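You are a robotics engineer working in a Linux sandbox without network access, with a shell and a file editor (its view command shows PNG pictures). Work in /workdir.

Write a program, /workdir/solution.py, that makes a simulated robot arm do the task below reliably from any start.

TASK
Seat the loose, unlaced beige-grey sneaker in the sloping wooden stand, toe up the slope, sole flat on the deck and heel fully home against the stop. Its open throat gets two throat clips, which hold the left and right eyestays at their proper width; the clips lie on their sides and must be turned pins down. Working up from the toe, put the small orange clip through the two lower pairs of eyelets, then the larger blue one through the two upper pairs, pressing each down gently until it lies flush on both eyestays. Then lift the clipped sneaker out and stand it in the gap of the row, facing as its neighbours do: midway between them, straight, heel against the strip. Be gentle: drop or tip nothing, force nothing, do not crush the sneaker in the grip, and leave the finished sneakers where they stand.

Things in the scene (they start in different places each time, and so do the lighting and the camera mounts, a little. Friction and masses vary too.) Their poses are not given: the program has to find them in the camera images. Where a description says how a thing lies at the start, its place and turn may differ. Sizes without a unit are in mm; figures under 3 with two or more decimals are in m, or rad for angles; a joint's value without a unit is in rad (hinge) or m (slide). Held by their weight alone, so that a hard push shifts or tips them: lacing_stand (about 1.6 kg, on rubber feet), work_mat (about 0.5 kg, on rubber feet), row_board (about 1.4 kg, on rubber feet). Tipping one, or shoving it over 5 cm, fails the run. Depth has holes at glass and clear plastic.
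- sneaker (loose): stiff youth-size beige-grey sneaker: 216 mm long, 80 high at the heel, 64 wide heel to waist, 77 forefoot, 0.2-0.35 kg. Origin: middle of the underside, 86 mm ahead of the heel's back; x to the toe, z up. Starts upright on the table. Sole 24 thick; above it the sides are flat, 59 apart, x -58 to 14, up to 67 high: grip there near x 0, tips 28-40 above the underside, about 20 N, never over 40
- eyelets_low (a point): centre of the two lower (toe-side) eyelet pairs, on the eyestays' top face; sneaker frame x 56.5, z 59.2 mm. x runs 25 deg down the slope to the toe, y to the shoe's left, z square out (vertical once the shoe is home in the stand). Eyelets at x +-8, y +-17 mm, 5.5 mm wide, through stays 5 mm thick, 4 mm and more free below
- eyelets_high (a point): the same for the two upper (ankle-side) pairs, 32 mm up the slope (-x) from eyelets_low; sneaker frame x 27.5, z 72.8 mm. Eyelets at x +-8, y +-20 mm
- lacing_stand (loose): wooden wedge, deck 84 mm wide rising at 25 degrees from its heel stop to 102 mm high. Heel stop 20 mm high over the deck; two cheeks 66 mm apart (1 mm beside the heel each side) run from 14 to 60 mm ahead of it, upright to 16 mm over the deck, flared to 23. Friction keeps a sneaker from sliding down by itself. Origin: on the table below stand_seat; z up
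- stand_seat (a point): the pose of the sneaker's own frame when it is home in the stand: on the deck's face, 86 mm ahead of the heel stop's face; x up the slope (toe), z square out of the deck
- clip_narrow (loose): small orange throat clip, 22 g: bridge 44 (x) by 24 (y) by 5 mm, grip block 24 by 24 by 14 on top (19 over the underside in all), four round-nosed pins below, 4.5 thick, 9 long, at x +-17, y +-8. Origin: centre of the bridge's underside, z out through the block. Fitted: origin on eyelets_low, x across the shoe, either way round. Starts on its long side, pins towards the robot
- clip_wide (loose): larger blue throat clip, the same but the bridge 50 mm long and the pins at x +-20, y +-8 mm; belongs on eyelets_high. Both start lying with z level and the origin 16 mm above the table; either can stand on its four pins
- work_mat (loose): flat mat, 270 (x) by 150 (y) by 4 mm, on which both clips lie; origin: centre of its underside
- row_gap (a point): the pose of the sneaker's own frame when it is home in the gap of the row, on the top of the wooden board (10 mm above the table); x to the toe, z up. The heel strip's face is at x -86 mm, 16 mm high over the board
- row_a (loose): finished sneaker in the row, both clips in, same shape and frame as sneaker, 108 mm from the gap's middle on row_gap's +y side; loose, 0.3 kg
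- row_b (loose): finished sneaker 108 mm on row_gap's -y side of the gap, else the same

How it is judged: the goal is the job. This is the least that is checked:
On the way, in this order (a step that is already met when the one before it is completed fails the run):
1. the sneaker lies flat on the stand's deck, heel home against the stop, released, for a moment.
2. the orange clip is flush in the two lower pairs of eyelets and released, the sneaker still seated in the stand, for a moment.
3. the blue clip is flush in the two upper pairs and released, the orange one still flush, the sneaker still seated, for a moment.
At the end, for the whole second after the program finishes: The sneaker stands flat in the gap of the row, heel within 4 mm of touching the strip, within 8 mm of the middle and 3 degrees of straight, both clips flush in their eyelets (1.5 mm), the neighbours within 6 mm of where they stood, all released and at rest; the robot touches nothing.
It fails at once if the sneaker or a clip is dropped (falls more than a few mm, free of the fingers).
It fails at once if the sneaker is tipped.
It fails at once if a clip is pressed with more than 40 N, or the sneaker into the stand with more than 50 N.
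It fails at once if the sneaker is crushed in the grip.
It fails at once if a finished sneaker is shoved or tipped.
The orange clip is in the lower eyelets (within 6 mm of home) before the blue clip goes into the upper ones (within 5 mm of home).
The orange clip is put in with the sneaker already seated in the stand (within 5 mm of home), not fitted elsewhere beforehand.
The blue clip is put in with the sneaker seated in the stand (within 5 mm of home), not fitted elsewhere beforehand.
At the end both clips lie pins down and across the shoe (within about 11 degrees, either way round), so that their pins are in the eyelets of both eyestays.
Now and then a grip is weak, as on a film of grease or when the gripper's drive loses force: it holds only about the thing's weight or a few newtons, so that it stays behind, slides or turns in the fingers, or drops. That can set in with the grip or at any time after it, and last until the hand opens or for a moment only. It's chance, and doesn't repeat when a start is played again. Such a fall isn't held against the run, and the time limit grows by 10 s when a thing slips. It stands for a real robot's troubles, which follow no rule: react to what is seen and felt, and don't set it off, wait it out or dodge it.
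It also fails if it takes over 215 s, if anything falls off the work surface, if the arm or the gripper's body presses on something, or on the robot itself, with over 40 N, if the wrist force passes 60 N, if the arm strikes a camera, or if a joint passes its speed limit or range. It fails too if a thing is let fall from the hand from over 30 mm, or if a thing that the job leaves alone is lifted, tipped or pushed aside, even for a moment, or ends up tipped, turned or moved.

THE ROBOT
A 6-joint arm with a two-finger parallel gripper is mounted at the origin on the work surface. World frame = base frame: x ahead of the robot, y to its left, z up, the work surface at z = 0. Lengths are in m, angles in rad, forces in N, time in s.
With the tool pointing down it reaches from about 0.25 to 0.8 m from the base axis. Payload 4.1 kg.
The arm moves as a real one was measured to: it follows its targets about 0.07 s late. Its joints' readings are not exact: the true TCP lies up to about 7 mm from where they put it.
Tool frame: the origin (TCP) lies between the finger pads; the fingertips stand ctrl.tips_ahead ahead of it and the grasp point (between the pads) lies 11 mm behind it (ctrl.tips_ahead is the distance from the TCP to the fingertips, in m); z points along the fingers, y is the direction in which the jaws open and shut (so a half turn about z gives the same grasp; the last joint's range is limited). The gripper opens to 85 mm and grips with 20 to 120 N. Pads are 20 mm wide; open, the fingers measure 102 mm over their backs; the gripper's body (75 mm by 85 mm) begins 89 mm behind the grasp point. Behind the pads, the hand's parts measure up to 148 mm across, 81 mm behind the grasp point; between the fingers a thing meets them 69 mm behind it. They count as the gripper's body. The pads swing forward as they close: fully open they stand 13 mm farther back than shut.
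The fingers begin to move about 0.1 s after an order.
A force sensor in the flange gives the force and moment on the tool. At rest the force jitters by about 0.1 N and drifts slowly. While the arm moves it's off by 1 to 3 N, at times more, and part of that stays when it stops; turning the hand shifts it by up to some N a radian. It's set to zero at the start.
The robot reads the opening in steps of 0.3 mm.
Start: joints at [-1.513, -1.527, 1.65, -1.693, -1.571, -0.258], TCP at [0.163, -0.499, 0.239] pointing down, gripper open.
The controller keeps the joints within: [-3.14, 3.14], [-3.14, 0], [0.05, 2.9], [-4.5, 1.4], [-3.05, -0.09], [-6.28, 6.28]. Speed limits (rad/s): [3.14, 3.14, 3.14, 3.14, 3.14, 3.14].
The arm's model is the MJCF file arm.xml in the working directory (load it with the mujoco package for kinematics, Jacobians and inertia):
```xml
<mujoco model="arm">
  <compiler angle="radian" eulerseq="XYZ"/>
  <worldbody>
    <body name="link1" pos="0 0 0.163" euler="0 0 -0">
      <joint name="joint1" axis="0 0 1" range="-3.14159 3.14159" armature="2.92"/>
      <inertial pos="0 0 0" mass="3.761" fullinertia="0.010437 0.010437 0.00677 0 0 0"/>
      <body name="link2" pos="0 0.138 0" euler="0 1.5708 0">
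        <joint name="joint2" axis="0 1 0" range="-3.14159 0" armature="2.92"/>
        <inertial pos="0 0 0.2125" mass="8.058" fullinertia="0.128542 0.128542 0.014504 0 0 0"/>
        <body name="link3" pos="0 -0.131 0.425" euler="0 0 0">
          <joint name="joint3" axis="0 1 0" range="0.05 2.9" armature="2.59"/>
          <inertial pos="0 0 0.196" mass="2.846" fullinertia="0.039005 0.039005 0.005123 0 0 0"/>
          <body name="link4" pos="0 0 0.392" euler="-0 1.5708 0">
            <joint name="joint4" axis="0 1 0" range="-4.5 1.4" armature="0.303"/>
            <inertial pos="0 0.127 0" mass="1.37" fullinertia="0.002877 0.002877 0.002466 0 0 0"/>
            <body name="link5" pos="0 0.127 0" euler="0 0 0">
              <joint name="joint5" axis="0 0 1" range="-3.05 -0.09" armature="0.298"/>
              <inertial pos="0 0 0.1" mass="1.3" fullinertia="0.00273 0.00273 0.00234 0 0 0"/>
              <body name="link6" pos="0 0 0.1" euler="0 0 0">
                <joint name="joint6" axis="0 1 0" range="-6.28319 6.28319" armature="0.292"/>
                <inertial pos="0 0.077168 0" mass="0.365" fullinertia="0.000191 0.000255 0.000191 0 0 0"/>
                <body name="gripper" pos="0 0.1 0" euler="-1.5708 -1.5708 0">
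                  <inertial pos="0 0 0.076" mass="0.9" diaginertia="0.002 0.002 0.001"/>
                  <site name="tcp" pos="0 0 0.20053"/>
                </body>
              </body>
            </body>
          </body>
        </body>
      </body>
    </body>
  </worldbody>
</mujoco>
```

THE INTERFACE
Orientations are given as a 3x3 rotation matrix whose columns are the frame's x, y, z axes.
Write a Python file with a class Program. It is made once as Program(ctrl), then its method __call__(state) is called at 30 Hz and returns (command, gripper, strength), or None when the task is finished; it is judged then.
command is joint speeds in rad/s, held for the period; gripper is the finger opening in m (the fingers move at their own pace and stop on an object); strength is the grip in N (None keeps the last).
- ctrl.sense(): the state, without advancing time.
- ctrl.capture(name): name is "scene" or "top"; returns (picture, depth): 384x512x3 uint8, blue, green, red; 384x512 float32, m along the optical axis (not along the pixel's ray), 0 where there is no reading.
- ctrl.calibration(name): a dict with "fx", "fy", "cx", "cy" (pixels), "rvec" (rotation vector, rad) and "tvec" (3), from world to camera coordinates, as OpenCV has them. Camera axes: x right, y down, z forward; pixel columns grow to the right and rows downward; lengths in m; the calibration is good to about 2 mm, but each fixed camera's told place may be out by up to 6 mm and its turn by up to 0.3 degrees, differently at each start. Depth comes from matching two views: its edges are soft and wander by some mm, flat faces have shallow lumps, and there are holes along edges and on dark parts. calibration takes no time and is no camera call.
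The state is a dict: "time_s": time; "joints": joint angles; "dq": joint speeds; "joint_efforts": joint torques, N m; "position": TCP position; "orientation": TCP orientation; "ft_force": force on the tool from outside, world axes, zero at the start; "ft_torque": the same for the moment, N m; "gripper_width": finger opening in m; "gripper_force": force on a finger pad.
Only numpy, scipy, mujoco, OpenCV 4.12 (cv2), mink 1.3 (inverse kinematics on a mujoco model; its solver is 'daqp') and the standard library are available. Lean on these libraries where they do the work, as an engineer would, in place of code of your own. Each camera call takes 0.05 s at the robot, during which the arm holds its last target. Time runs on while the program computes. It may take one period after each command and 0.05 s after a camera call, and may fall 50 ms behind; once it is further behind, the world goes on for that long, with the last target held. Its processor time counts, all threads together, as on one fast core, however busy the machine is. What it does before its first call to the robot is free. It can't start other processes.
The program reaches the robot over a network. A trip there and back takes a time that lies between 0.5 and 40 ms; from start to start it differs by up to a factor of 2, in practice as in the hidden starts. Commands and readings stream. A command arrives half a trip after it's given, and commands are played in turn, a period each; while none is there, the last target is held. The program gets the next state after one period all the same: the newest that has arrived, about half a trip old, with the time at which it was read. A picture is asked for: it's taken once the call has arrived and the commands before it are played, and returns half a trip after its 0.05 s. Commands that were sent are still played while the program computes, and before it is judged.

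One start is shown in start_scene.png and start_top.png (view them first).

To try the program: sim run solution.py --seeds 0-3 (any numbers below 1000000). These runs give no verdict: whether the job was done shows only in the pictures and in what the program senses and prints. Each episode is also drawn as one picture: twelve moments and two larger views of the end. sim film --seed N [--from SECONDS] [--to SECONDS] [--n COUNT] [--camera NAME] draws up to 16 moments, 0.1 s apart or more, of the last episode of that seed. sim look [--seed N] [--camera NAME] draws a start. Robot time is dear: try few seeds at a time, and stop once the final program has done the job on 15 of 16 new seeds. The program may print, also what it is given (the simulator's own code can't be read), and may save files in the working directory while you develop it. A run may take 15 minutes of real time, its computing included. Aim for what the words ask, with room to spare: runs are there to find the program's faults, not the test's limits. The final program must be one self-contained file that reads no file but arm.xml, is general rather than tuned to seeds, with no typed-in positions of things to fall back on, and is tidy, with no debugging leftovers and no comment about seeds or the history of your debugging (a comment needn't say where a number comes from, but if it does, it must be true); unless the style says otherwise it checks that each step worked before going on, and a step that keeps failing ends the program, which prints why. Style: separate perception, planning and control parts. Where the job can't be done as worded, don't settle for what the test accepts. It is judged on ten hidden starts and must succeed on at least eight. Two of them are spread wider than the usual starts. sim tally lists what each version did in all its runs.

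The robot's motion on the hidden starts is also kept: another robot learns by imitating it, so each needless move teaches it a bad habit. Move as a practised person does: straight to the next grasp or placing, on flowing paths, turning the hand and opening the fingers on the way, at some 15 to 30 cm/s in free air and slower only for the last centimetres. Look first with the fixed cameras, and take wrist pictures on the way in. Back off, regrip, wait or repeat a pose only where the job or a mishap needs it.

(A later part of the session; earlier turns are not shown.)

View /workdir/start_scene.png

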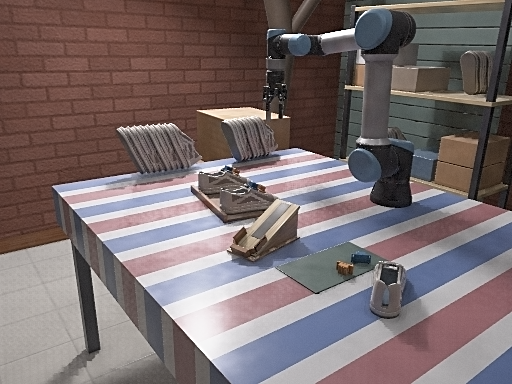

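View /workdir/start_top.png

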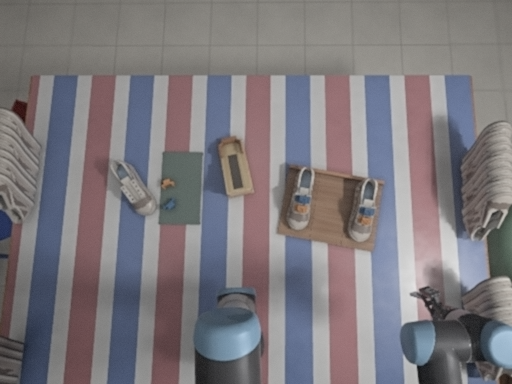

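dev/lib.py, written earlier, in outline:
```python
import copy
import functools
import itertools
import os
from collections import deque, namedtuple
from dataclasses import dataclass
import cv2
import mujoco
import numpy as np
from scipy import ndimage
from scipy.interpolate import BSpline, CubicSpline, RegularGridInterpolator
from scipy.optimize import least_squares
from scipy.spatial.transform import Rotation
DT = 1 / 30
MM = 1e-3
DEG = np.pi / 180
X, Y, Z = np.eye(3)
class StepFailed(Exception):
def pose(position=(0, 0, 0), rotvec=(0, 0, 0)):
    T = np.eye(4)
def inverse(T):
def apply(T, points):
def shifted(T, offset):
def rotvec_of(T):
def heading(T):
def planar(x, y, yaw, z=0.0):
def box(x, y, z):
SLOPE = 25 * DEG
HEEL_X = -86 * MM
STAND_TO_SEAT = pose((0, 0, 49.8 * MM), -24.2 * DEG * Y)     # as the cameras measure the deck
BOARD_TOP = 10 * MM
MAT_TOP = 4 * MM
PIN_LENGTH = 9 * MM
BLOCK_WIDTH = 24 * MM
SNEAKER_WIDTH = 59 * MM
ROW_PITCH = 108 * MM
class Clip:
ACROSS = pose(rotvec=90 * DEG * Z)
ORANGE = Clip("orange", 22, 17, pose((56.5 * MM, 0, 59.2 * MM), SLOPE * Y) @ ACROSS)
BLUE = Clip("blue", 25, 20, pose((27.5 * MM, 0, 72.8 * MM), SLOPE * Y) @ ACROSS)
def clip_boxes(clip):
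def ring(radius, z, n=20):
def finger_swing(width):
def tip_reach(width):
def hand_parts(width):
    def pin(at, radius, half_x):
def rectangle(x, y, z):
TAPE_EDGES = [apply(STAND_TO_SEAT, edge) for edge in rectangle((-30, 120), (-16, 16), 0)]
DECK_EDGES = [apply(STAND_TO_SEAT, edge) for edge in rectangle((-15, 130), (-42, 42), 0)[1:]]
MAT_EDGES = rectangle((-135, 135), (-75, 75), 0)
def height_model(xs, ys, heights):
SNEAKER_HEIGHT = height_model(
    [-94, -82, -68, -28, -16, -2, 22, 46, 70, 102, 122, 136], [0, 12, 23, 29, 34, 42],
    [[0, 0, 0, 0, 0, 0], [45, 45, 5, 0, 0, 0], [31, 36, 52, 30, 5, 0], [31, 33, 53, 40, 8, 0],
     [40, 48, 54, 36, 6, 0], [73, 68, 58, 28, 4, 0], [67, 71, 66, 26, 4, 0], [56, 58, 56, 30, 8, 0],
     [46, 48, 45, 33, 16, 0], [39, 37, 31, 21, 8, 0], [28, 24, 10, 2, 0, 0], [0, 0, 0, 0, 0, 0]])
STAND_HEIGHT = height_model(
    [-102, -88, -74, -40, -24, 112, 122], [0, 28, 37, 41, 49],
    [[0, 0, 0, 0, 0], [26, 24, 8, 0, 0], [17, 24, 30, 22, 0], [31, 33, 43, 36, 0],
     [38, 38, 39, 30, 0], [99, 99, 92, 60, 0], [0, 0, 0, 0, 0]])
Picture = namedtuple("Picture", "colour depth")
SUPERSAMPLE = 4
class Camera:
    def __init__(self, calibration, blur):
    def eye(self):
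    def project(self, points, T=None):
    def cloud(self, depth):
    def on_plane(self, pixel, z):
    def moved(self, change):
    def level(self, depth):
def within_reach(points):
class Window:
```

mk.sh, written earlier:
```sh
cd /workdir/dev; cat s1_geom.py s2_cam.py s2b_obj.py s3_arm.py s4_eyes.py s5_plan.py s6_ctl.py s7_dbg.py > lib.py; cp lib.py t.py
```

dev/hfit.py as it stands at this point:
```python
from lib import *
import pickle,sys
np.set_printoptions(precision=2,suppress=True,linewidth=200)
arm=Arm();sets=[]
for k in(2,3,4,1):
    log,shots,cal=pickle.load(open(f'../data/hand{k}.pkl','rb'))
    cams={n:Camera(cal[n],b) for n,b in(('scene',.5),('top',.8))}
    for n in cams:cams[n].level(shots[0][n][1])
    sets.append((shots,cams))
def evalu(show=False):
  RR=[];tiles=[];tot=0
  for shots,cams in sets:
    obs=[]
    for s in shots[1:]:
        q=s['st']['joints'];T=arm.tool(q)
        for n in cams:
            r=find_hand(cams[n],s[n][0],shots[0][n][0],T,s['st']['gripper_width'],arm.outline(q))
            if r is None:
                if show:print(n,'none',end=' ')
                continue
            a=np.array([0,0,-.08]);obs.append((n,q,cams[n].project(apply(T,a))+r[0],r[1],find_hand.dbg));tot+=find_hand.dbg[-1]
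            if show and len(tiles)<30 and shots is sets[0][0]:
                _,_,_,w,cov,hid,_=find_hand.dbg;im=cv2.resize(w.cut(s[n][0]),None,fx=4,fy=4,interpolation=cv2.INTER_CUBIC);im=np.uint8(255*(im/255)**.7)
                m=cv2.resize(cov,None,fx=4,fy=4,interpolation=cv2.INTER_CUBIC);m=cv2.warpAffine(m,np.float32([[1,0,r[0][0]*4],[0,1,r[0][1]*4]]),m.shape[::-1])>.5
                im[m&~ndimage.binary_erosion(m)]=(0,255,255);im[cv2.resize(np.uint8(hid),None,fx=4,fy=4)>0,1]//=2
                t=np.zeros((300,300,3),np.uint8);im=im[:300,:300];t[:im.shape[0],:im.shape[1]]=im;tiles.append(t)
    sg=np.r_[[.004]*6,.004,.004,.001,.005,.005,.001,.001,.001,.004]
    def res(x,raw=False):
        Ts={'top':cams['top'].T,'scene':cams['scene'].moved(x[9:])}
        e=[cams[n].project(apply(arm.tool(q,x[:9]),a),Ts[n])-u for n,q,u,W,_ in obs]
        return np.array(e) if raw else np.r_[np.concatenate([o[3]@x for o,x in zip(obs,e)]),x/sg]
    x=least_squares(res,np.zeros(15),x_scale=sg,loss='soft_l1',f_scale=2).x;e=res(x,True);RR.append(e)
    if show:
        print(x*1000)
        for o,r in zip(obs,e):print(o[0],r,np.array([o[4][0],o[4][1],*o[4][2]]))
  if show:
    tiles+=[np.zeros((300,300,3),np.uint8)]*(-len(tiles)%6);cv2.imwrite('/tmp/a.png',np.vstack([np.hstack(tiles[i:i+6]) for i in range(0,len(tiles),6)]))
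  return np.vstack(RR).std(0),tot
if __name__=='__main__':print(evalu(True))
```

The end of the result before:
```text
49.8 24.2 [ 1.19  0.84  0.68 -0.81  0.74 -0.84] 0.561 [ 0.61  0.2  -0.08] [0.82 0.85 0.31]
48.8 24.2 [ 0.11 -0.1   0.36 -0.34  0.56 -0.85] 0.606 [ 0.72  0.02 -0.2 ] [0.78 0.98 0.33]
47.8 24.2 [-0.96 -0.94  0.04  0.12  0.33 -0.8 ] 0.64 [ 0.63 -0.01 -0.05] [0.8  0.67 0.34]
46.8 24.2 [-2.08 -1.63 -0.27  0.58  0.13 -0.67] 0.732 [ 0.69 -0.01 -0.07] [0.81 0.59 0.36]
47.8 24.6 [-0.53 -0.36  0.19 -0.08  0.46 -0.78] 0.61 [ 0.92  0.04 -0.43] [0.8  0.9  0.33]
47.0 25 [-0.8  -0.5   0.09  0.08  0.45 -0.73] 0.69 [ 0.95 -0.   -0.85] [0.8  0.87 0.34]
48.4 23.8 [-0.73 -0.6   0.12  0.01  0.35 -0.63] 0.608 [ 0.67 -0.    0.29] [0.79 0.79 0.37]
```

```bash
cd /workdir/dev; sed -i 's/49.8 \* MM/48.6 * MM/' s1_geom.py; sh mk.sh; cd ..; sim run dev/t.py --seeds 6
```

```text
seed 6: ran (37.88 s, 0.43 s of it while the program computed)
  peaks (forces smoothed over 0.04 s; joint_speed as a share of its limit): {'wrist_N': 5.8, 'joint_speed': 0.54}
  printed:
    0.00   clip orange [np.float64(225.5), np.float64(326.5)]
    0.00   clip blue [np.float64(53.1), np.float64(128.5)]
    0.00   path 12.072814257000841 0.0
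    4.99 close
    5.39 width 0.05824000000000001 26.781863272190094
    5.39   path 6.588311062139529 0.025
    8.03   sight scene (array([1.3, 1.7]), array([ 0.54, 53.39], dtype=float32))
    8.03   sight top None
    8.03   calib [-1.78  4.38 -3.5 ] [ 1.52  3.58  2.41  0.33  0.63 -0.   -0.81  2.92 -0.21 -2.59  4.97  0.01  0.28  0.34 -3.84]
    8.03 inhand [-3.22 -4.31 33.84]
    8.49 down
    8.89 touch True [11.85 -0.07 19.26]
    9.79 back
    11.43 touch True [-0.53 -0.78 19.25]
    12.36 release [-0.52 -0.92 18.58] [-0.05 -0.01  0.04]
    12.66   sight scene (array([ 0.13, -0.18]), array([ 0.58, 53.17], dtype=float32))
    12.66   sight top None
    12.66   calib [-0.35 -0.24  0.16] [ 1.42  3.39  2.4   0.37  0.58 -0.   -1.15  2.77 -0.19 -2.6   5.    0.01  0.28  0.34 -3.8 ]
    12.66 plan 39.99999999999999 [-0.61 -0.16 -0.77]
    12.66   path 2.0691353094499236 0.0
    15.49   sight scene (array([-0.13,  0.4 ]), array([ 0.44, 30.96], dtype=float32))
    15.49   sight top None
    15.49   calib [ 0.63  0.45 -0.27] [ 0.43  3.71  2.22 -0.22  0.22 -0.   -1.04  3.77 -0.24 -3.12  5.35  0.03  0.42  0.41 -3.18]
    16.67 width 0.02176 30.861980923973533
    16.73   sight scene (array([-0.21, -0.02]), array([ 0.32, 26.02], dtype=float32))
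    16.73   sight top None
    16.73   calib [-0.07 -0.25 -0.06] [ 0.28  3.77  2.3  -0.17  0.13 -0.   -1.12  3.65 -0.24 -3.12  5.41  0.04  0.43  0.43 -3.14]
    16.73   path 12.883026950219731 0.025
    19.70   sight scene (array([-0.27,  0.34]), array([ 0.6 , 40.27], dtype=float32))
    19.70   sight top None
    19.70   calib [ 0.01 -0.39 -0.33] [ 0.84  4.11  2.63 -0.74  0.11  0.   -1.24  2.94 -0.22 -2.79  5.2   0.05  0.36  0.38 -3.52]
    19.70 inhand [-0.24 -0.24 -0.65]
    20.17 down
    20.63 touch True [-0.04  0.15 10.29]
    22.97 end [-0.82 -0.15  5.87]
    23.03   sight scene (array([-0.02,  0.13]), array([ 0.61, 39.63], dtype=float32))
    23.03   sight top None
    23.03   calib [-0.01 -0.08 -0.09] [ 0.95  4.2   2.68 -0.85  0.14  0.   -1.28  2.78 -0.23 -2.71  5.18  0.06  0.34  0.38 -3.6 ]
    23.37 plan 44.999999999999986 [ 0.69  0.18 -0.7 ]
    23.37   path 6.611245498868313 0.0
    26.20   sight scene (array([ 0.05, -0.25]), array([ 0.66, 63.5 ], dtype=float32))
    26.20   sight top (array([0.6 , 1.01]), array([ 0.57, 37.84], dtype=float32))
    26.20   calib [-2.26 -1.95 -0.28] [ 1.48  4.86  3.8  -2.5   0.17  0.   -2.99  0.65 -0.28 -3.49  4.51 -0.15  0.42  0.24 -3.54]
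    27.33 width 0.02144 31.577172875404358
    27.40   sight scene (array([ 0.08, -0.11]), array([ 0.68, 60.91], dtype=float32))
    27.40   sight top (array([-0.01,  0.2 ]), array([ 0.44, 32.97], dtype=float32))
    27.40   calib [-0.21 -0.04  0.11] [ 1.47  4.77  4.1  -2.98  0.24  0.   -3.12  0.6  -0.25 -3.57  4.51 -0.16  0.4   0.2  -3.53]
    27.40   path 6.171830012098211 0.025
    30.17   sight scene None
    30.17   sight top (array([-0.28,  0.65]), array([ 0.49, 30.83], dtype=float32))
    30.17   calib [-0.54 -0.02 -0.29] [ 0.67  4.42  4.76 -3.12 -0.66  0.   -3.32  1.18 -0.32 -3.3   4.09 -0.17  0.31  0.12 -4.14]
    30.17 inhand [0.03 0.21 0.44]
    30.63 down
    32.53 touch True [-0.03 -0.13  1.67]
    34.87 end [-0.05  0.03  1.56]
    34.93   sight scene (array([ 0.12, -0.04]), array([ 0.33, 41.8 ], dtype=float32))
    34.93   sight top (array([-0.21,  0.34]), array([ 0.46, 30.09], dtype=float32))
    34.93   calib [-0.25  0.04 -0.08] [ 0.28  4.17  5.17 -3.33 -1.    0.   -3.4   1.48 -0.35 -3.2   3.96 -0.17  0.28  0.1  -4.35]
    36.40   sight scene None
    36.40   sight top (array([-0.14,  0.16]), array([ 0.52, 35.41], dtype=float32))
    36.40   calib [-0.11  0.06 -0.06] [ 0.15  3.97  5.39 -3.38 -1.21  0.   -3.42  1.64 -0.38 -3.15  3.88 -0.16  0.26  0.08 -4.5 ]
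    saved 0
seed 6 drawn, picture: /workdir/pics/film_46_6.png
1 run
```

View /workdir/pics/film_46_6.png

```bash
cd /workdir/dev; cat > tr.py <<'E'
from lib import *
import sys
L=pickle.load(open(f'../data/run{sys.argv[1]}.pkl','rb'));arm=Arm();st=int(sys.argv[2])
for a,b in zip(sys.argv[3::2],sys.argv[4::2]):
    T=[t for t in L['ticks'] if float(a)<=t['time_s']<=float(b)];p0=arm.tool(T[0]['qc'])[:3,3]
    for t in T[::st]:print('%.2f'%t['time_s'],(arm.tool(t['qc'])[:3,3]-p0)*1000,(t['position']-p0)*1000,t['ft_force']-t['zero'],t['ft_torque'],'%.1f %.1f'%(t['gripper_width']*1000,t['gripper_force']))
    print()
E
cat > pv.py <<'E'
from lib import *
import sys
L=pickle.load(open(f'../data/run{sys.argv[1]}.pkl','rb'));tiles=[]
for n,(im,d),st in L['pics'][4:]:
    if len(sys.argv)>2 and not float(sys.argv[2])<st['time_s']<float(sys.argv[3]):continue
    c=Camera(L[n],1);u=c.project(st['position']).astype(int).clip(40,(470,340))-37
    t=cv2.resize(im[u[1]:u[1]+75,u[0]:u[0]+75],None,fx=4,fy=4,interpolation=cv2.INTER_CUBIC);t=np.uint8(255*(t/255)**.75);cv2.putText(t,'%.1f'%st['time_s'],(5,20),0,.6,(0,255,255),2);tiles.append(t)
tiles+=[tiles[0]*0]*(-len(tiles)%6);cv2.imwrite('/tmp/a.png',np.vstack([np.hstack(tiles[i:i+6]) for i in range(0,len(tiles),6)]))
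E
python pv.py 0; python tr.py 0 1 4.9 5.9 8 9.4 11.1 11.8 19.7 21.1 32.2 33; python tr.py 0 5 21 23 5.9 8
```

View /tmp/a.png

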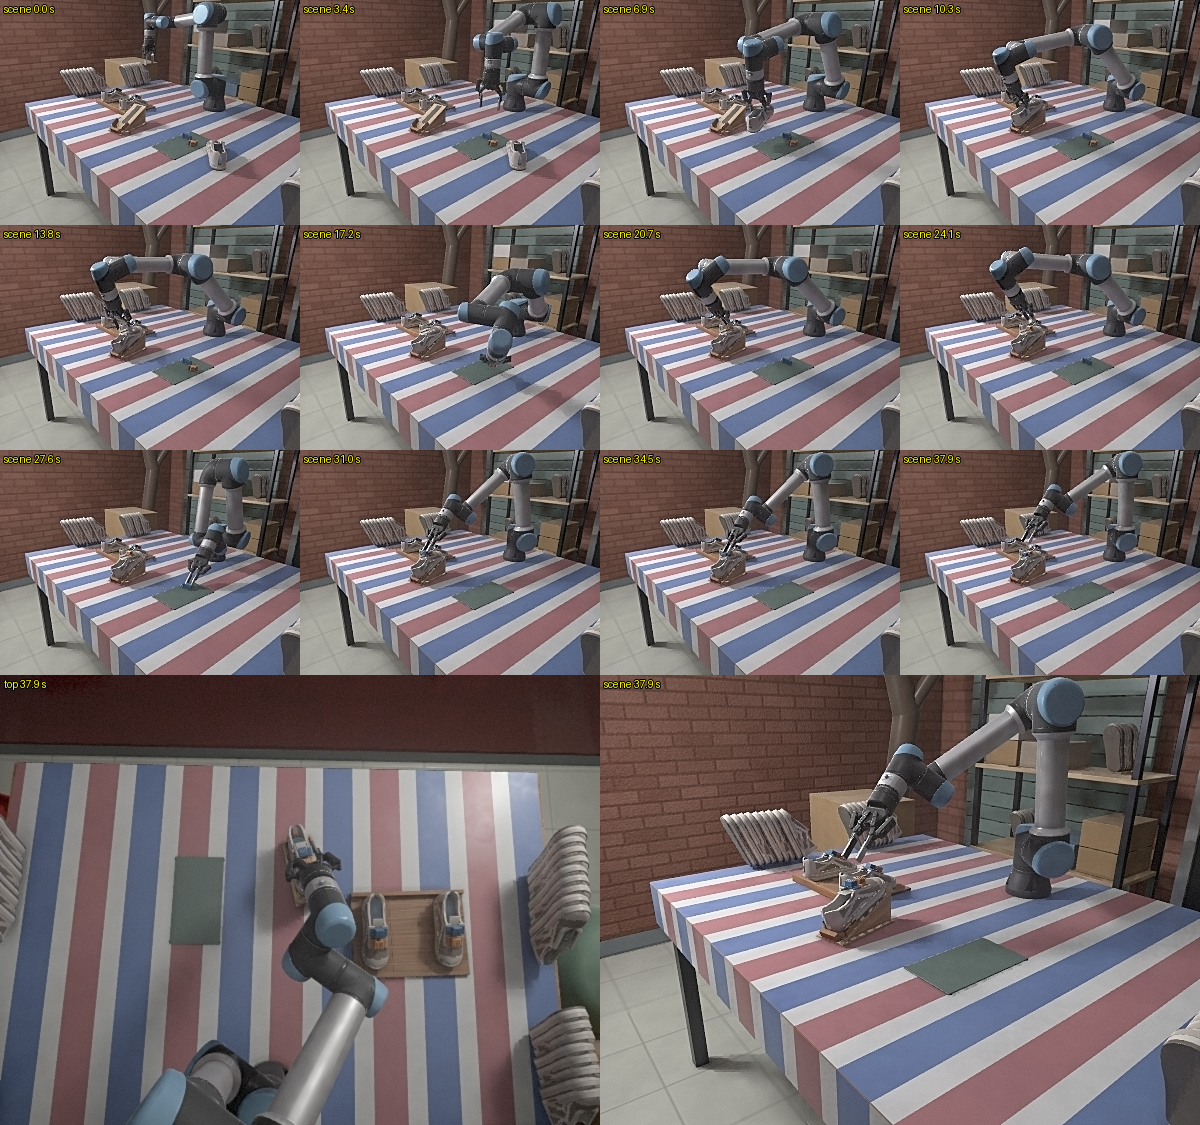

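```text
4.92 [0. 0. 0.] [-0.09 -0.05  2.21] [-3.74 -2.73 -0.32] [-0.08  0.11 -0.16] 85.1 0.0
4.96 [-0.   -0.   -0.24] [-0.13 -0.05  1.06] [-4.1  -2.66 -0.17] [-0.08  0.12 -0.16] 85.1 0.0
4.99 [-0.   -0.   -0.24] [-0.12 -0.07  0.29] [-4.32 -3.02 -0.16] [-0.09  0.13 -0.18] 85.1 0.0
5.03 [-0.   -0.   -0.24] [-0.12 -0.06 -0.17] [-4.64 -2.64  0.4 ] [-0.08  0.12 -0.17] 85.1 0.0
5.06 [-0.   -0.   -0.24] [-0.09 -0.05 -0.34] [-4.32 -2.74  0.41] [-0.09  0.12 -0.16] 85.1 0.0
5.09 [-0.   -0.   -0.24] [-0.07 -0.03 -0.35] [-4.63 -2.86  0.39] [-0.09  0.12 -0.17] 85.1 0.0
5.12 [-0.   -0.   -0.24] [-0.03 -0.01 -0.31] [-4.22 -2.97  0.03] [-0.08  0.12 -0.17] 81.6 0.0
5.16 [-0.   -0.   -0.24] [-0.01 -0.01 -0.29] [-4.33 -2.81  0.03] [-0.08  0.12 -0.17] 76.5 0.0
5.19 [-0.   -0.   -0.24] [-0.02  0.   -0.27] [-4.37 -2.67  0.13] [-0.07  0.12 -0.17] 71.7 0.0
5.22 [-0.   -0.   -0.24] [-0.01  0.01 -0.26] [-4.51 -2.89  0.14] [-0.08  0.13 -0.17] 66.6 0.0
5.26 [-0.   -0.   -0.24] [-0.    0.   -0.25] [-4.64 -3.21  2.47] [-0.57 -0.31 -0.2 ] 61.8 1.9
5.29 [-0.   -0.   -0.24] [0.17 0.09 0.03] [-3.43 -1.3   2.14] [ 0.13 -0.09 -0.12] 58.2 26.3
5.33 [-0.   -0.   -0.24] [0.2  0.14 0.11] [-4.39 -2.66  1.69] [ 0.09  0.12 -0.18] 58.2 26.6
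5.36 [-0.   -0.   -0.24] [0.21 0.13 0.13] [-4.29 -2.69  3.49] [-0.01  0.18 -0.19] 58.2 26.8
5.39 [-0.    0.   -0.03] [0.22 0.13 0.12] [-4.49 -2.64  3.51] [-0.    0.18 -0.19] 58.2 26.8
5.42 [-0.    0.01  0.38] [0.21 0.14 0.12] [-4.16 -2.41  3.24] [ 0.04  0.11 -0.19] 58.2 26.8
5.46 [-0.    0.01  1.08] [0.18 0.11 0.18] [-3.99 -2.44  0.94] [ 0.05  0.03 -0.19] 58.2 26.5
5.49 [-0.    0.02  2.29] [0.03 0.03 0.25] [-4.42 -2.97 -1.66] [-0.09  0.11 -0.18] 58.2 26.3
5.53 [-0.    0.01  4.13] [-0.13 -0.05  0.53] [-4.64 -2.66 -2.04] [-0.08  0.12 -0.17] 58.2 26.3
5.56 [-0.   -0.    6.44] [-0.23 -0.1   1.24] [-4.35 -3.59 -2.47] [-0.06  0.1  -0.17] 58.2 26.3
5.59 [ 0.   -0.02  9.3 ] [-0.29 -0.13  2.53] [-3.96 -3.   -2.48] [-0.05  0.09 -0.15] 58.2 26.3
5.62 [ 0.  -0.  12.8] [-0.3  -0.14  4.39] [-3.82 -2.75 -2.65] [-0.03  0.08 -0.15] 58.2 26.3
5.66 [-0.02  0.05 16.85] [-0.3  -0.17  6.81] [-3.22 -2.45 -2.71] [-0.03  0.06 -0.13] 58.2 26.3
5.69 [ 0.03 -0.11 21.43] [-0.3  -0.18  9.82] [-4.68 -2.14 -2.49] [-0.03  0.08 -0.16] 58.2 26.3
5.72 [ 0.29 -1.03 26.55] [-0.31 -0.15 13.41] [-4.29 -1.83 -2.62] [-0.01  0.09 -0.16] 58.2 26.3
5.76 [ 0.97 -3.39 31.89] [-0.23 -0.29 17.58] [-5.74 -1.62 -2.68] [ 0.06  0.11 -0.17] 58.2 26.3
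5.79 [ 2.09 -7.33 37.07] [-0.11 -0.74 22.3 ] [-5.56 -1.98 -2.78] [ 0.19  0.16 -0.17] 58.2 26.3
5.83 [  3.61 -12.61  41.82] [ 0.27 -2.07 27.41] [-5.69 -1.05 -2.68] [ 0.26  0.19 -0.17] 58.2 26.3
5.86 [  5.48 -19.1   46.17] [ 1.07 -4.75 32.67] [-5.22 -0.57 -2.79] [ 0.3   0.19 -0.16] 58.2 26.3
5.89 [  7.64 -26.58  50.08] [ 2.3  -8.84 37.77] [-3.9  -1.51 -2.23] [ 0.25  0.19 -0.15] 58.2 26.3

8.03 [0. 0. 0.] [-0.06  0.07 -0.21] [ 0.02 -0.13  0.18] [ 0.19 -0.89 -0.11] 58.2 26.3
8.16 [-0.07 -0.18 -0.22] [-0.01  0.09 -0.17] [-0.03  0.13  0.3 ] [ 0.17 -0.88 -0.11] 58.2 26.3
8.19 [-0.24 -0.57 -0.71] [-0.01  0.06 -0.2 ] [ 0.04 -0.05  0.53] [ 0.18 -0.88 -0.11] 58.2 26.3
8.22 [-0.53 -1.25 -1.56] [-0.03 -0.03 -0.31] [0.31 0.21 0.29] [ 0.2  -0.88 -0.13] 58.2 26.3
8.26 [-0.94 -2.16 -2.71] [-0.11 -0.29 -0.61] [ 0.72  0.24 -0.21] [ 0.22 -0.9  -0.12] 58.2 26.3
8.29 [-1.39 -3.17 -3.98] [-0.32 -0.74 -1.23] [0.15 0.3  0.01] [ 0.24 -0.89 -0.13] 58.2 26.3
8.32 [-1.82 -4.11 -5.16] [-0.59 -1.45 -2.09] [0.22 0.29 0.56] [ 0.23 -0.9  -0.13] 58.2 26.3
8.36 [-2.18 -4.88 -6.12] [-0.99 -2.34 -3.2 ] [ 0.03 -0.09  0.27] [ 0.19 -0.89 -0.12] 58.2 26.3
8.39 [-2.43 -5.4  -6.78] [-1.45 -3.28 -4.41] [-0.15 -0.14 -0.57] [ 0.18 -0.9  -0.11] 58.2 26.3
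8.43 [-2.59 -5.74 -7.21] [-1.91 -4.16 -5.53] [ 0.03  0.71 -0.28] [ 0.17 -0.89 -0.1 ] 58.2 26.3
8.46 [-2.71 -5.97 -7.51] [-2.28 -4.87 -6.44] [-0.48 -0.16 -0.38] [ 0.15 -0.88 -0.11] 58.2 26.3
8.49 [-2.87 -6.02 -7.87] [-2.56 -5.39 -7.08] [ 0.16 -0.03 -0.47] [ 0.16 -0.87 -0.1 ] 58.2 26.3
8.53 [-3.02 -6.06 -8.24] [-2.69 -5.74 -7.48] [-0.01  0.09 -0.19] [ 0.16 -0.87 -0.1 ] 58.2 26.3
8.56 [-3.18 -6.1  -8.61] [-2.81 -5.93 -7.83] [0.38 0.23 0.11] [ 0.16 -0.87 -0.11] 58.2 26.3
8.59 [-3.34 -6.14 -8.97] [-2.95 -6.02 -8.18] [ 0.09 -0.02  0.2 ] [ 0.18 -0.87 -0.11] 58.2 26.3
8.62 [-3.49 -6.18 -9.34] [-3.11 -6.05 -8.55] [0.11 0.1  0.09] [ 0.2  -0.87 -0.12] 58.2 26.3
8.66 [-3.65 -6.22 -9.7 ] [-3.25 -6.08 -8.9 ] [0.1  0.22 0.04] [ 0.19 -0.87 -0.12] 58.2 26.3
8.69 [ -3.81  -6.26 -10.07] [-3.41 -6.11 -9.27] [-0.02  0.53  0.56] [ 0.27 -0.87 -0.14] 58.2 26.3
8.72 [ -3.96  -6.3  -10.43] [-3.55 -6.1  -9.63] [0.39 1.07 0.98] [ 0.45 -0.83 -0.19] 58.2 26.3
8.76 [ -4.12  -6.33 -10.8 ] [-3.68 -6.07 -9.96] [0.39 1.72 1.93] [ 0.64 -0.8  -0.24] 58.2 26.4
8.79 [ -4.29  -6.32 -11.16] [ -3.81  -6.02 -10.28] [0.57 2.61 2.37] [ 0.8  -0.77 -0.3 ] 58.2 26.4
8.82 [ -4.46  -6.31 -11.53] [ -3.94  -5.99 -10.58] [0.49 3.06 2.82] [ 0.95 -0.75 -0.34] 58.2 26.4
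8.86 [ -4.64  -6.28 -11.9 ] [ -4.08  -5.92 -10.9 ] [0.41 3.21 3.48] [ 1.08 -0.74 -0.36] 58.2 26.4
8.89 [ -4.64  -6.28 -11.9 ] [ -4.22  -5.85 -11.22] [0.3  3.66 3.96] [ 1.19 -0.74 -0.39] 58.2 26.5
8.93 [ -4.64  -6.28 -11.9 ] [ -4.36  -5.76 -11.53] [0.55 4.04 4.02] [ 1.29 -0.75 -0.42] 58.2 26.5
8.96 [ -4.64  -6.28 -11.9 ] [ -4.46  -5.7  -11.72] [0.84 4.22 3.89] [ 1.33 -0.77 -0.43] 58.2 26.5
8.99 [ -4.64  -6.28 -11.9 ] [ -4.49  -5.68 -11.78] [1.05 4.24 3.96] [ 1.32 -0.77 -0.42] 58.2 26.5
9.03 [ -4.64  -6.28 -11.9 ] [ -4.48  -5.66 -11.78] [1.11 4.31 4.02] [ 1.32 -0.77 -0.43] 58.2 26.5
9.06 [ -4.64  -6.28 -11.9 ] [ -4.48  -5.66 -11.77] [0.78 4.06 3.84] [ 1.3  -0.77 -0.41] 58.2 26.4
9.09 [ -4.64  -6.28 -11.9 ] [ -4.48  -5.67 -11.77] [1.09 4.01 3.62] [ 1.3  -0.77 -0.42] 58.2 26.4
9.12 [ -4.64  -6.28 -11.9 ] [ -4.48  -5.68 -11.76] [1.02 4.04 3.69] [ 1.3  -0.77 -0.42] 58.2 26.4
9.16 [ -4.64  -6.28 -11.9 ] [ -4.48  -5.67 -11.77] [0.98 4.07 3.61] [ 1.29 -0.76 -0.41] 58.2 26.4
9.19 [ -4.64  -6.28 -11.9 ] [ -4.48  -5.67 -11.77] [0.79 4.24 3.63] [ 1.29 -0.78 -0.42] 58.2 26.4
9.22 [ -4.61  -6.24 -11.84] [ -4.48  -5.67 -11.77] [0.89 4.31 3.69] [ 1.3  -0.76 -0.41] 58.2 26.4
9.26 [ -4.53  -6.11 -11.7 ] [ -4.48  -5.67 -11.77] [0.82 4.18 3.55] [ 1.29 -0.77 -0.41] 58.2 26.4
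9.29 [ -4.44  -5.97 -11.55] [ -4.46  -5.62 -11.75] [0.93 3.77 3.3 ] [ 1.25 -0.79 -0.39] 58.2 26.4
9.32 [ -4.36  -5.83 -11.4 ] [ -4.44  -5.51 -11.7 ] [1.01 3.57 2.51] [ 1.23 -0.84 -0.39] 58.2 26.4
9.36 [ -4.27  -5.7  -11.25] [ -4.41  -5.42 -11.63] [0.78 3.04 1.51] [ 1.17 -0.86 -0.36] 58.2 26.3
9.39 [ -4.21  -5.61 -11.15] [ -4.35  -5.35 -11.53] [0.71 2.48 0.67] [ 1.05 -0.88 -0.32] 58.2 26.2

11.12 [0. 0. 0.] [-0.69  0.03  0.15] [-0.87  0.42  0.67] [ 0.48 -0.72 -0.23] 58.2 26.3
11.16 [ 0.24  0.06 -0.11] [-0.45  0.08  0.02] [-0.52  0.62  0.68] [ 0.47 -0.72 -0.22] 58.2 26.3
11.19 [ 0.47  0.12 -0.22] [-0.21  0.16 -0.07] [-0.54  0.39  0.44] [ 0.46 -0.73 -0.2 ] 58.2 26.3
11.22 [ 0.71  0.18 -0.33] [ 0.02  0.21 -0.2 ] [-0.42  0.52  0.56] [ 0.47 -0.72 -0.21] 58.2 26.3
11.26 [ 0.94  0.24 -0.43] [ 0.25  0.28 -0.29] [-0.35  0.63  0.44] [ 0.47 -0.73 -0.2 ] 58.2 26.3
11.29 [ 1.18  0.3  -0.54] [ 0.49  0.33 -0.41] [-0.5   0.42  0.89] [ 0.46 -0.72 -0.2 ] 58.2 26.3
11.32 [ 1.41  0.36 -0.65] [ 0.72  0.39 -0.51] [-0.91  0.58  1.45] [ 0.42 -0.54 -0.21] 58.2 26.3
11.36 [ 1.65  0.42 -0.76] [ 0.89  0.43 -0.6 ] [-2.21  0.3   2.43] [ 0.36 -0.02 -0.24] 58.2 26.4
11.39 [ 1.88  0.49 -0.87] [ 1.03  0.47 -0.64] [-3.58  0.36  3.53] [ 0.31  0.41 -0.26] 58.2 26.4
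11.43 [ 1.88  0.49 -0.87] [ 1.18  0.5  -0.68] [-4.8   0.18  4.53] [ 0.26  0.83 -0.28] 58.2 26.5
11.46 [ 1.88  0.49 -0.87] [ 1.32  0.53 -0.72] [-5.25  0.19  5.59] [ 0.19  1.15 -0.28] 58.2 26.5
11.49 [ 1.88  0.49 -0.87] [ 1.41  0.55 -0.72] [-5.11  0.18  5.78] [ 0.17  1.19 -0.29] 58.2 26.5
11.53 [ 1.88  0.49 -0.87] [ 1.47  0.54 -0.73] [-5.09  0.07  5.23] [ 0.17  1.14 -0.28] 58.2 26.5
11.56 [ 1.88  0.49 -0.87] [ 1.48  0.53 -0.71] [-4.96  0.03  5.43] [ 0.17  1.11 -0.27] 58.2 26.5
11.59 [ 1.88  0.49 -0.87] [ 1.47  0.54 -0.71] [-5.07  0.02  5.15] [ 0.16  1.1  -0.26] 58.2 26.4
11.62 [ 1.88  0.49 -0.87] [ 1.47  0.52 -0.71] [-4.92  0.08  4.93] [ 0.15  1.09 -0.26] 58.2 26.4
11.66 [ 1.88  0.49 -0.87] [ 1.47  0.52 -0.7 ] [-4.77 -0.12  5.02] [ 0.14  1.08 -0.26] 58.2 26.4
11.69 [ 1.88  0.49 -0.87] [ 1.47  0.51 -0.7 ] [-4.84 -0.35  5.24] [ 0.13  1.07 -0.26] 58.2 26.4
11.72 [ 1.88  0.49 -0.87] [ 1.47  0.52 -0.69] [-4.82 -0.13  5.07] [ 0.12  1.08 -0.25] 58.2 26.4
11.76 [ 1.82  0.5  -0.84] [ 1.48  0.52 -0.68] [-4.99  0.22  4.98] [ 0.13  1.08 -0.26] 58.2 26.4
11.79 [ 1.74  0.5  -0.81] [ 1.47  0.51 -0.69] [-5.04 -0.09  4.98] [ 0.14  1.06 -0.26] 58.2 26.4

19.70 [0. 0. 0.] [-0.04  0.01 -0.02] [-0.02  0.07  0.03] [ 0.11 -1.09  0.03] 21.8 30.7
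19.83 [-0.    0.01 -0.3 ] [0.   0.02 0.04] [ 0.04 -0.03  0.14] [ 0.11 -1.09  0.03] 21.8 30.7
19.87 [-0.01  0.03 -0.96] [0.01 0.   0.01] [0.46 0.16 0.21] [ 0.12 -1.08  0.03] 21.8 30.7
19.90 [-0.02  0.07 -2.12] [ 0.03  0.01 -0.14] [0.04 0.04 0.41] [ 0.12 -1.07  0.03] 21.8 30.7
19.93 [-0.04  0.12 -3.66] [ 0.05  0.01 -0.55] [-0.03 -0.03  0.5 ] [ 0.11 -1.06  0.03] 21.8 30.7
19.97 [-0.07  0.17 -5.36] [ 0.03  0.05 -1.37] [0.09 0.29 0.75] [ 0.11 -1.05  0.03] 21.8 30.7
20.00 [-0.11  0.23 -6.93] [ 0.05  0.11 -2.54] [0.12 0.75 1.46] [ 0.13 -1.04  0.04] 21.8 30.7
20.03 [-0.14  0.27 -8.17] [ 0.03  0.16 -4.04] [0.   0.49 1.13] [ 0.14 -1.07  0.04] 21.8 30.7
20.07 [-0.16  0.3  -8.96] [-0.03  0.23 -5.66] [-0.06  1.27 -0.27] [ 0.14 -1.1   0.04] 21.8 30.7
20.10 [-0.18  0.32 -9.41] [-0.11  0.28 -7.13] [ 0.03  0.24 -0.32] [ 0.14 -1.12  0.02] 21.8 30.7
20.13 [-0.19  0.33 -9.65] [-0.19  0.31 -8.29] [ 0.29  0.51 -0.06] [ 0.15 -1.12  0.02] 21.8 30.7
20.17 [-0.18  0.33 -9.85] [-0.2   0.33 -9.02] [0.11 0.45 0.04] [ 0.15 -1.11  0.02] 21.8 30.7
20.20 [ -0.18   0.33 -10.05] [-0.22  0.34 -9.49] [0.08 0.33 0.26] [ 0.15 -1.11  0.03] 21.8 30.7
20.23 [ -0.17   0.33 -10.25] [-0.21  0.36 -9.78] [-0.08  0.41  0.46] [ 0.14 -1.09  0.02] 21.8 30.7
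20.27 [ -0.17   0.33 -10.45] [-0.2   0.34 -9.96] [-0.13  0.5   0.32] [ 0.14 -1.08  0.03] 21.8 30.7
20.30 [ -0.17   0.33 -10.65] [ -0.18   0.35 -10.16] [-0.1   0.03  0.36] [ 0.13 -1.08  0.04] 21.8 30.7
20.33 [ -0.16   0.33 -10.85] [ -0.18   0.33 -10.32] [-0.25  0.3   0.4 ] [ 0.13 -1.08  0.04] 21.8 30.7
20.37 [ -0.16   0.33 -11.05] [ -0.16   0.34 -10.53] [-0.28  0.42  0.11] [ 0.14 -1.07  0.03] 21.8 30.7
20.40 [ -0.15   0.33 -11.25] [ -0.16   0.34 -10.72] [-0.43  0.47  0.34] [ 0.13 -1.08  0.04] 21.8 30.7
20.43 [ -0.15   0.33 -11.45] [ -0.16   0.34 -10.93] [-0.3   0.39  0.46] [ 0.13 -1.08  0.03] 21.8 30.7
20.47 [ -0.15   0.33 -11.65] [ -0.15   0.34 -11.12] [-0.19  0.38  0.5 ] [ 0.12 -1.07  0.03] 21.8 30.7
20.50 [ -0.14   0.33 -11.85] [ -0.14   0.34 -11.31] [-0.51  0.25  0.57] [ 0.14 -1.06  0.04] 21.8 30.7
20.53 [ -0.14   0.33 -12.05] [ -0.14   0.34 -11.51] [-0.64  0.22  1.03] [ 0.12 -0.96  0.04] 21.8 30.7
20.57 [ -0.13   0.33 -12.25] [ -0.14   0.34 -11.69] [-0.07  0.05  2.07] [ 0.1  -0.81  0.02] 21.8 30.8
20.60 [ -0.13   0.33 -12.45] [ -0.15   0.34 -11.82] [-0.39  0.03  3.14] [ 0.1  -0.61 -0.02] 21.8 30.9
20.63 [ -0.13   0.33 -12.45] [ -0.16   0.35 -11.94] [-0.4   0.4   4.11] [ 0.12 -0.41 -0.06] 21.8 30.9
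20.67 [ -0.13   0.33 -12.45] [ -0.17   0.36 -12.05] [-0.44  0.69  4.71] [ 0.16 -0.25 -0.12] 21.8 31.0
20.70 [ -0.13   0.33 -12.45] [ -0.19   0.38 -12.11] [-0.67  1.06  4.44] [ 0.21 -0.23 -0.16] 21.8 31.0
20.73 [ -0.13   0.33 -12.45] [ -0.19   0.41 -12.13] [-0.46  1.22  4.39] [ 0.21 -0.25 -0.17] 21.8 30.9
20.77 [ -0.13   0.33 -12.45] [ -0.2    0.44 -12.15] [-0.36  1.08  4.17] [ 0.23 -0.26 -0.17] 21.8 30.9
20.80 [ -0.13   0.33 -12.45] [ -0.2    0.43 -12.13] [-0.54  1.08  4.12] [ 0.23 -0.25 -0.17] 21.8 30.9
20.83 [ -0.13   0.33 -12.45] [ -0.19   0.44 -12.14] [-0.5   1.1   4.14] [ 0.23 -0.27 -0.17] 21.8 30.9
20.87 [ -0.13   0.33 -12.45] [ -0.19   0.45 -12.14] [-0.39  0.9   4.22] [ 0.23 -0.26 -0.18] 21.8 30.9
20.90 [ -0.13   0.33 -12.45] [ -0.19   0.44 -12.13] [-0.56  0.98  4.06] [ 0.24 -0.27 -0.17] 21.8 30.9
20.93 [ -0.13   0.33 -12.45] [ -0.19   0.44 -12.14] [-0.55  0.99  4.09] [ 0.23 -0.27 -0.17] 21.8 30.9
20.97 [ -0.14   0.37 -12.46] [ -0.19   0.43 -12.14] [-0.83  1.26  4.24] [ 0.24 -0.26 -0.17] 21.8 30.9
21.00 [ -0.16   0.4  -12.48] [ -0.19   0.44 -12.13] [-0.8   1.09  4.16] [ 0.23 -0.27 -0.18] 21.8 30.9
21.03 [ -0.16   0.42 -12.5 ] [ -0.21   0.45 -12.14] [-0.58  0.77  3.82] [ 0.2  -0.27 -0.16] 21.8 30.9
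21.07 [ -0.17   0.44 -12.52] [ -0.2    0.48 -12.14] [-0.34  1.05  3.9 ] [ 0.24 -0.29 -0.18] 21.8 30.9
21.10 [ -0.17   0.46 -12.53] [ -0.21   0.5  -12.18] [-0.33  0.86  3.93] [ 0.25 -0.31 -0.19] 21.8 30.9

32.20 [0. 0. 0.] [-0.04 -0.01  0.51] [-0.92 -0.26  0.48] [-0.33  1.41 -0.08] 21.4 31.4
32.23 [ 0.  -0.  -0.2] [-0.04  0.01  0.3 ] [-0.62 -0.42  0.39] [-0.32  1.41 -0.08] 21.4 31.4
32.27 [ 0.01 -0.   -0.4 ] [-0.03  0.    0.11] [-0.79 -0.39  0.46] [-0.33  1.4  -0.07] 21.4 31.4
32.30 [ 0.01 -0.   -0.6 ] [-0.03  0.   -0.1 ] [-1.08 -0.33  0.53] [-0.33  1.41 -0.08] 21.4 31.4
32.33 [ 0.01 -0.   -0.8 ] [-0.02 -0.   -0.29] [-0.77 -0.49  0.62] [-0.33  1.41 -0.08] 21.4 31.4
32.37 [ 0.02 -0.   -1.  ] [-0.02 -0.01 -0.49] [-0.9  -0.52  0.85] [-0.33  1.41 -0.08] 21.4 31.4
32.40 [ 0.02 -0.   -1.2 ] [-0.01 -0.   -0.68] [-0.74 -0.27  0.67] [-0.33  1.41 -0.08] 21.4 31.4
32.43 [ 0.02 -0.   -1.41] [-0.01 -0.   -0.89] [-0.68 -0.23  0.52] [-0.33  1.39 -0.07] 21.4 31.4
32.47 [ 0.03 -0.   -1.61] [-0.    0.   -1.09] [-1.11 -0.16  1.74] [-0.25  1.26 -0.06] 21.4 31.5
32.50 [ 0.01 -0.01 -1.81] [ 0.04 -0.01 -1.18] [-1.76 -0.28  2.95] [-0.17  1.16 -0.02] 21.4 31.6
32.53 [ 0.01 -0.01 -1.81] [ 0.1  -0.01 -1.24] [-2.61 -0.36  4.18] [-0.08  1.07  0.03] 21.4 31.7
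32.57 [ 0.01 -0.01 -1.81] [ 0.12 -0.03 -1.32] [-3.24 -0.2   5.26] [0.01 0.99 0.06] 21.4 31.8
32.60 [ 0.01 -0.01 -1.81] [ 0.15 -0.04 -1.34] [-3.68 -0.17  5.51] [0.02 0.99 0.07] 21.4 31.8
32.63 [ 0.01 -0.01 -1.81] [ 0.16 -0.05 -1.33] [-3.55 -0.11  5.62] [0.03 1.02 0.08] 21.4 31.8
32.67 [ 0.01 -0.01 -1.81] [ 0.15 -0.04 -1.33] [-3.49 -0.31  5.29] [0.02 1.03 0.07] 21.4 31.8
32.70 [ 0.01 -0.01 -1.81] [ 0.15 -0.04 -1.32] [-3.56 -0.16  5.14] [0.01 1.04 0.08] 21.4 31.8
32.73 [ 0.01 -0.01 -1.81] [ 0.15 -0.04 -1.33] [-3.49 -0.03  5.27] [0.01 1.04 0.07] 21.4 31.8
32.77 [ 0.01 -0.01 -1.81] [ 0.15 -0.03 -1.33] [-3.33 -0.2   5.07] [0.   1.04 0.07] 21.4 31.8
32.80 [ 0.01 -0.01 -1.81] [ 0.15 -0.04 -1.32] [-3.33 -0.17  5.15] [0.   1.05 0.07] 21.4 31.8
32.83 [ 0.01 -0.01 -1.81] [ 0.16 -0.04 -1.31] [-3.43 -0.29  5.04] [0.01 1.04 0.08] 21.4 31.8
32.87 [-0.09 -0.02 -1.81] [ 0.15 -0.04 -1.32] [-3.27 -0.1   5.2 ] [-0.    1.04  0.07] 21.4 31.8
32.90 [-0.18 -0.03 -1.81] [ 0.14 -0.05 -1.32] [-3.1  -0.14  5.11] [0.01 1.02 0.06] 21.4 31.8
32.93 [-0.24 -0.04 -1.81] [ 0.11 -0.05 -1.31] [-2.44 -0.01  4.63] [-0.01  0.9   0.03] 21.4 31.7
32.97 [-0.27 -0.05 -1.82] [ 0.04 -0.04 -1.32] [-1.2  -0.15  4.37] [-0.02  0.76 -0.04] 21.4 31.6
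33.00 [-0.28 -0.04 -1.84] [-0.01 -0.06 -1.3 ] [-0.71  0.32  4.13] [-0.04  0.65 -0.08] 21.4 31.6

21.00 [0. 0. 0.] [-0.04  0.05  0.35] [-0.8   1.09  4.16] [ 0.23 -0.27 -0.18] 21.8 30.9
21.17 [-0.03  0.12 -0.1 ] [-0.07  0.18  0.26] [-0.52  0.99  3.53] [ 0.28 -0.32 -0.2 ] 21.8 30.9
21.33 [-0.06  0.25 -0.3 ] [-0.08  0.31  0.01] [-0.29  0.73  1.12] [ 0.26 -0.86 -0.1 ] 21.8 30.7
21.50 [-0.08  0.29 -0.67] [-0.09  0.36 -0.46] [-0.71  0.54  0.83] [ 0.25 -0.92 -0.06] 21.8 30.7
21.67 [-0.1   0.32 -1.03] [-0.13  0.37 -0.81] [-0.63  0.51  0.55] [ 0.21 -0.92 -0.06] 21.8 30.7
21.83 [-0.14  0.35 -1.4 ] [-0.16  0.39 -1.19] [-0.25  0.38  0.48] [ 0.19 -0.91 -0.05] 21.8 30.7
22.00 [-0.19  0.4  -1.77] [-0.2   0.42 -1.56] [-0.75  0.55  0.15] [ 0.19 -0.91 -0.05] 21.8 30.7
22.17 [-0.25  0.46 -2.16] [-0.24  0.47 -1.95] [-0.79  0.53  0.37] [ 0.18 -0.94 -0.02] 21.8 30.7
22.33 [-0.3   0.5  -2.54] [-0.29  0.49 -2.32] [-0.88  0.55  0.37] [ 0.14 -0.99  0.02] 21.8 30.7
22.50 [-0.33  0.52 -2.95] [-0.32  0.51 -2.74] [-0.56  0.2  -0.04] [ 0.13 -1.04  0.03] 21.8 30.7
22.67 [-0.37  0.55 -3.36] [-0.34  0.54 -3.14] [-0.67  0.41 -0.38] [ 0.12 -1.07  0.03] 21.8 30.7
22.83 [-0.39  0.61 -3.78] [-0.37  0.58 -3.56] [-0.23  0.77 -0.42] [ 0.13 -1.09  0.04] 21.8 30.7
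23.00 [-0.41  0.64 -4.03] [-0.4   0.66 -3.99] [-0.42  0.47  0.06] [ 0.14 -1.07  0.04] 21.8 30.7

5.92 [0. 0. 0.] [ -6.12  20.5  -11.06] [-5.12 -0.38 -1.26] [ 0.2   0.18 -0.16] 58.2 26.3
6.09 [ 13.42 -45.49  12.64] [  5.78 -19.88   6.35] [-5.93 -3.22  0.2 ] [ 0.03  0.09 -0.17] 58.2 26.3
6.26 [ 27.68 -92.08  21.22] [ 19.7  -66.35  16.59] [-4.66 -1.4  -0.74] [ 0.06  0.01 -0.16] 58.2 26.3
6.42 [  42.42 -138.71   28.16] [  34.2  -112.97   24.34] [-4.04 -0.09 -1.33] [ 0.13 -0.08 -0.16] 58.2 26.3
6.59 [  57.43 -185.22   34.11] [  49.09 -159.53   30.69] [-5.19 -3.34 -2.92] [ 0.2  -0.19 -0.16] 58.2 26.3
6.76 [  72.5  -231.62   39.69] [  64.17 -205.96   36.48] [-3.53 -1.45 -2.85] [ 0.27 -0.34 -0.15] 58.2 26.3
6.92 [  87.47 -277.99   44.97] [  79.25 -252.31   41.98] [-3.48 -2.   -0.4 ] [ 0.27 -0.48 -0.13] 58.2 26.3
7.09 [ 102.16 -324.32   49.44] [  94.14 -298.67   46.93] [-4.96 -1.11 -0.95] [ 0.26 -0.6  -0.12] 58.2 26.3
7.26 [ 116.38 -370.74   52.54] [ 108.68 -345.04   50.84] [-4.1  -1.29 -2.18] [ 0.26 -0.73 -0.11] 58.2 26.3
7.42 [ 129.12 -416.95   52.17] [ 122.57 -391.6    52.87] [-3.45  0.3  -0.03] [ 0.23 -0.83 -0.11] 58.2 26.3
7.59 [ 133.89 -451.72   41.4 ] [ 132.88 -435.14   48.69] [-4.5  -3.2   0.14] [-0.   -0.95 -0.02] 58.2 26.3
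7.76 [ 129.13 -458.76   26.95] [ 131.74 -457.59   33.07] [-3.25 -3.12 -1.9 ] [ 0.01 -0.95 -0.02] 58.2 26.3
7.92 [ 128.01 -459.01   24.39] [ 128.11 -458.99   24.63] [-3.8  -1.45 -1.18] [ 0.18 -0.89 -0.1 ] 58.2 26.3
```

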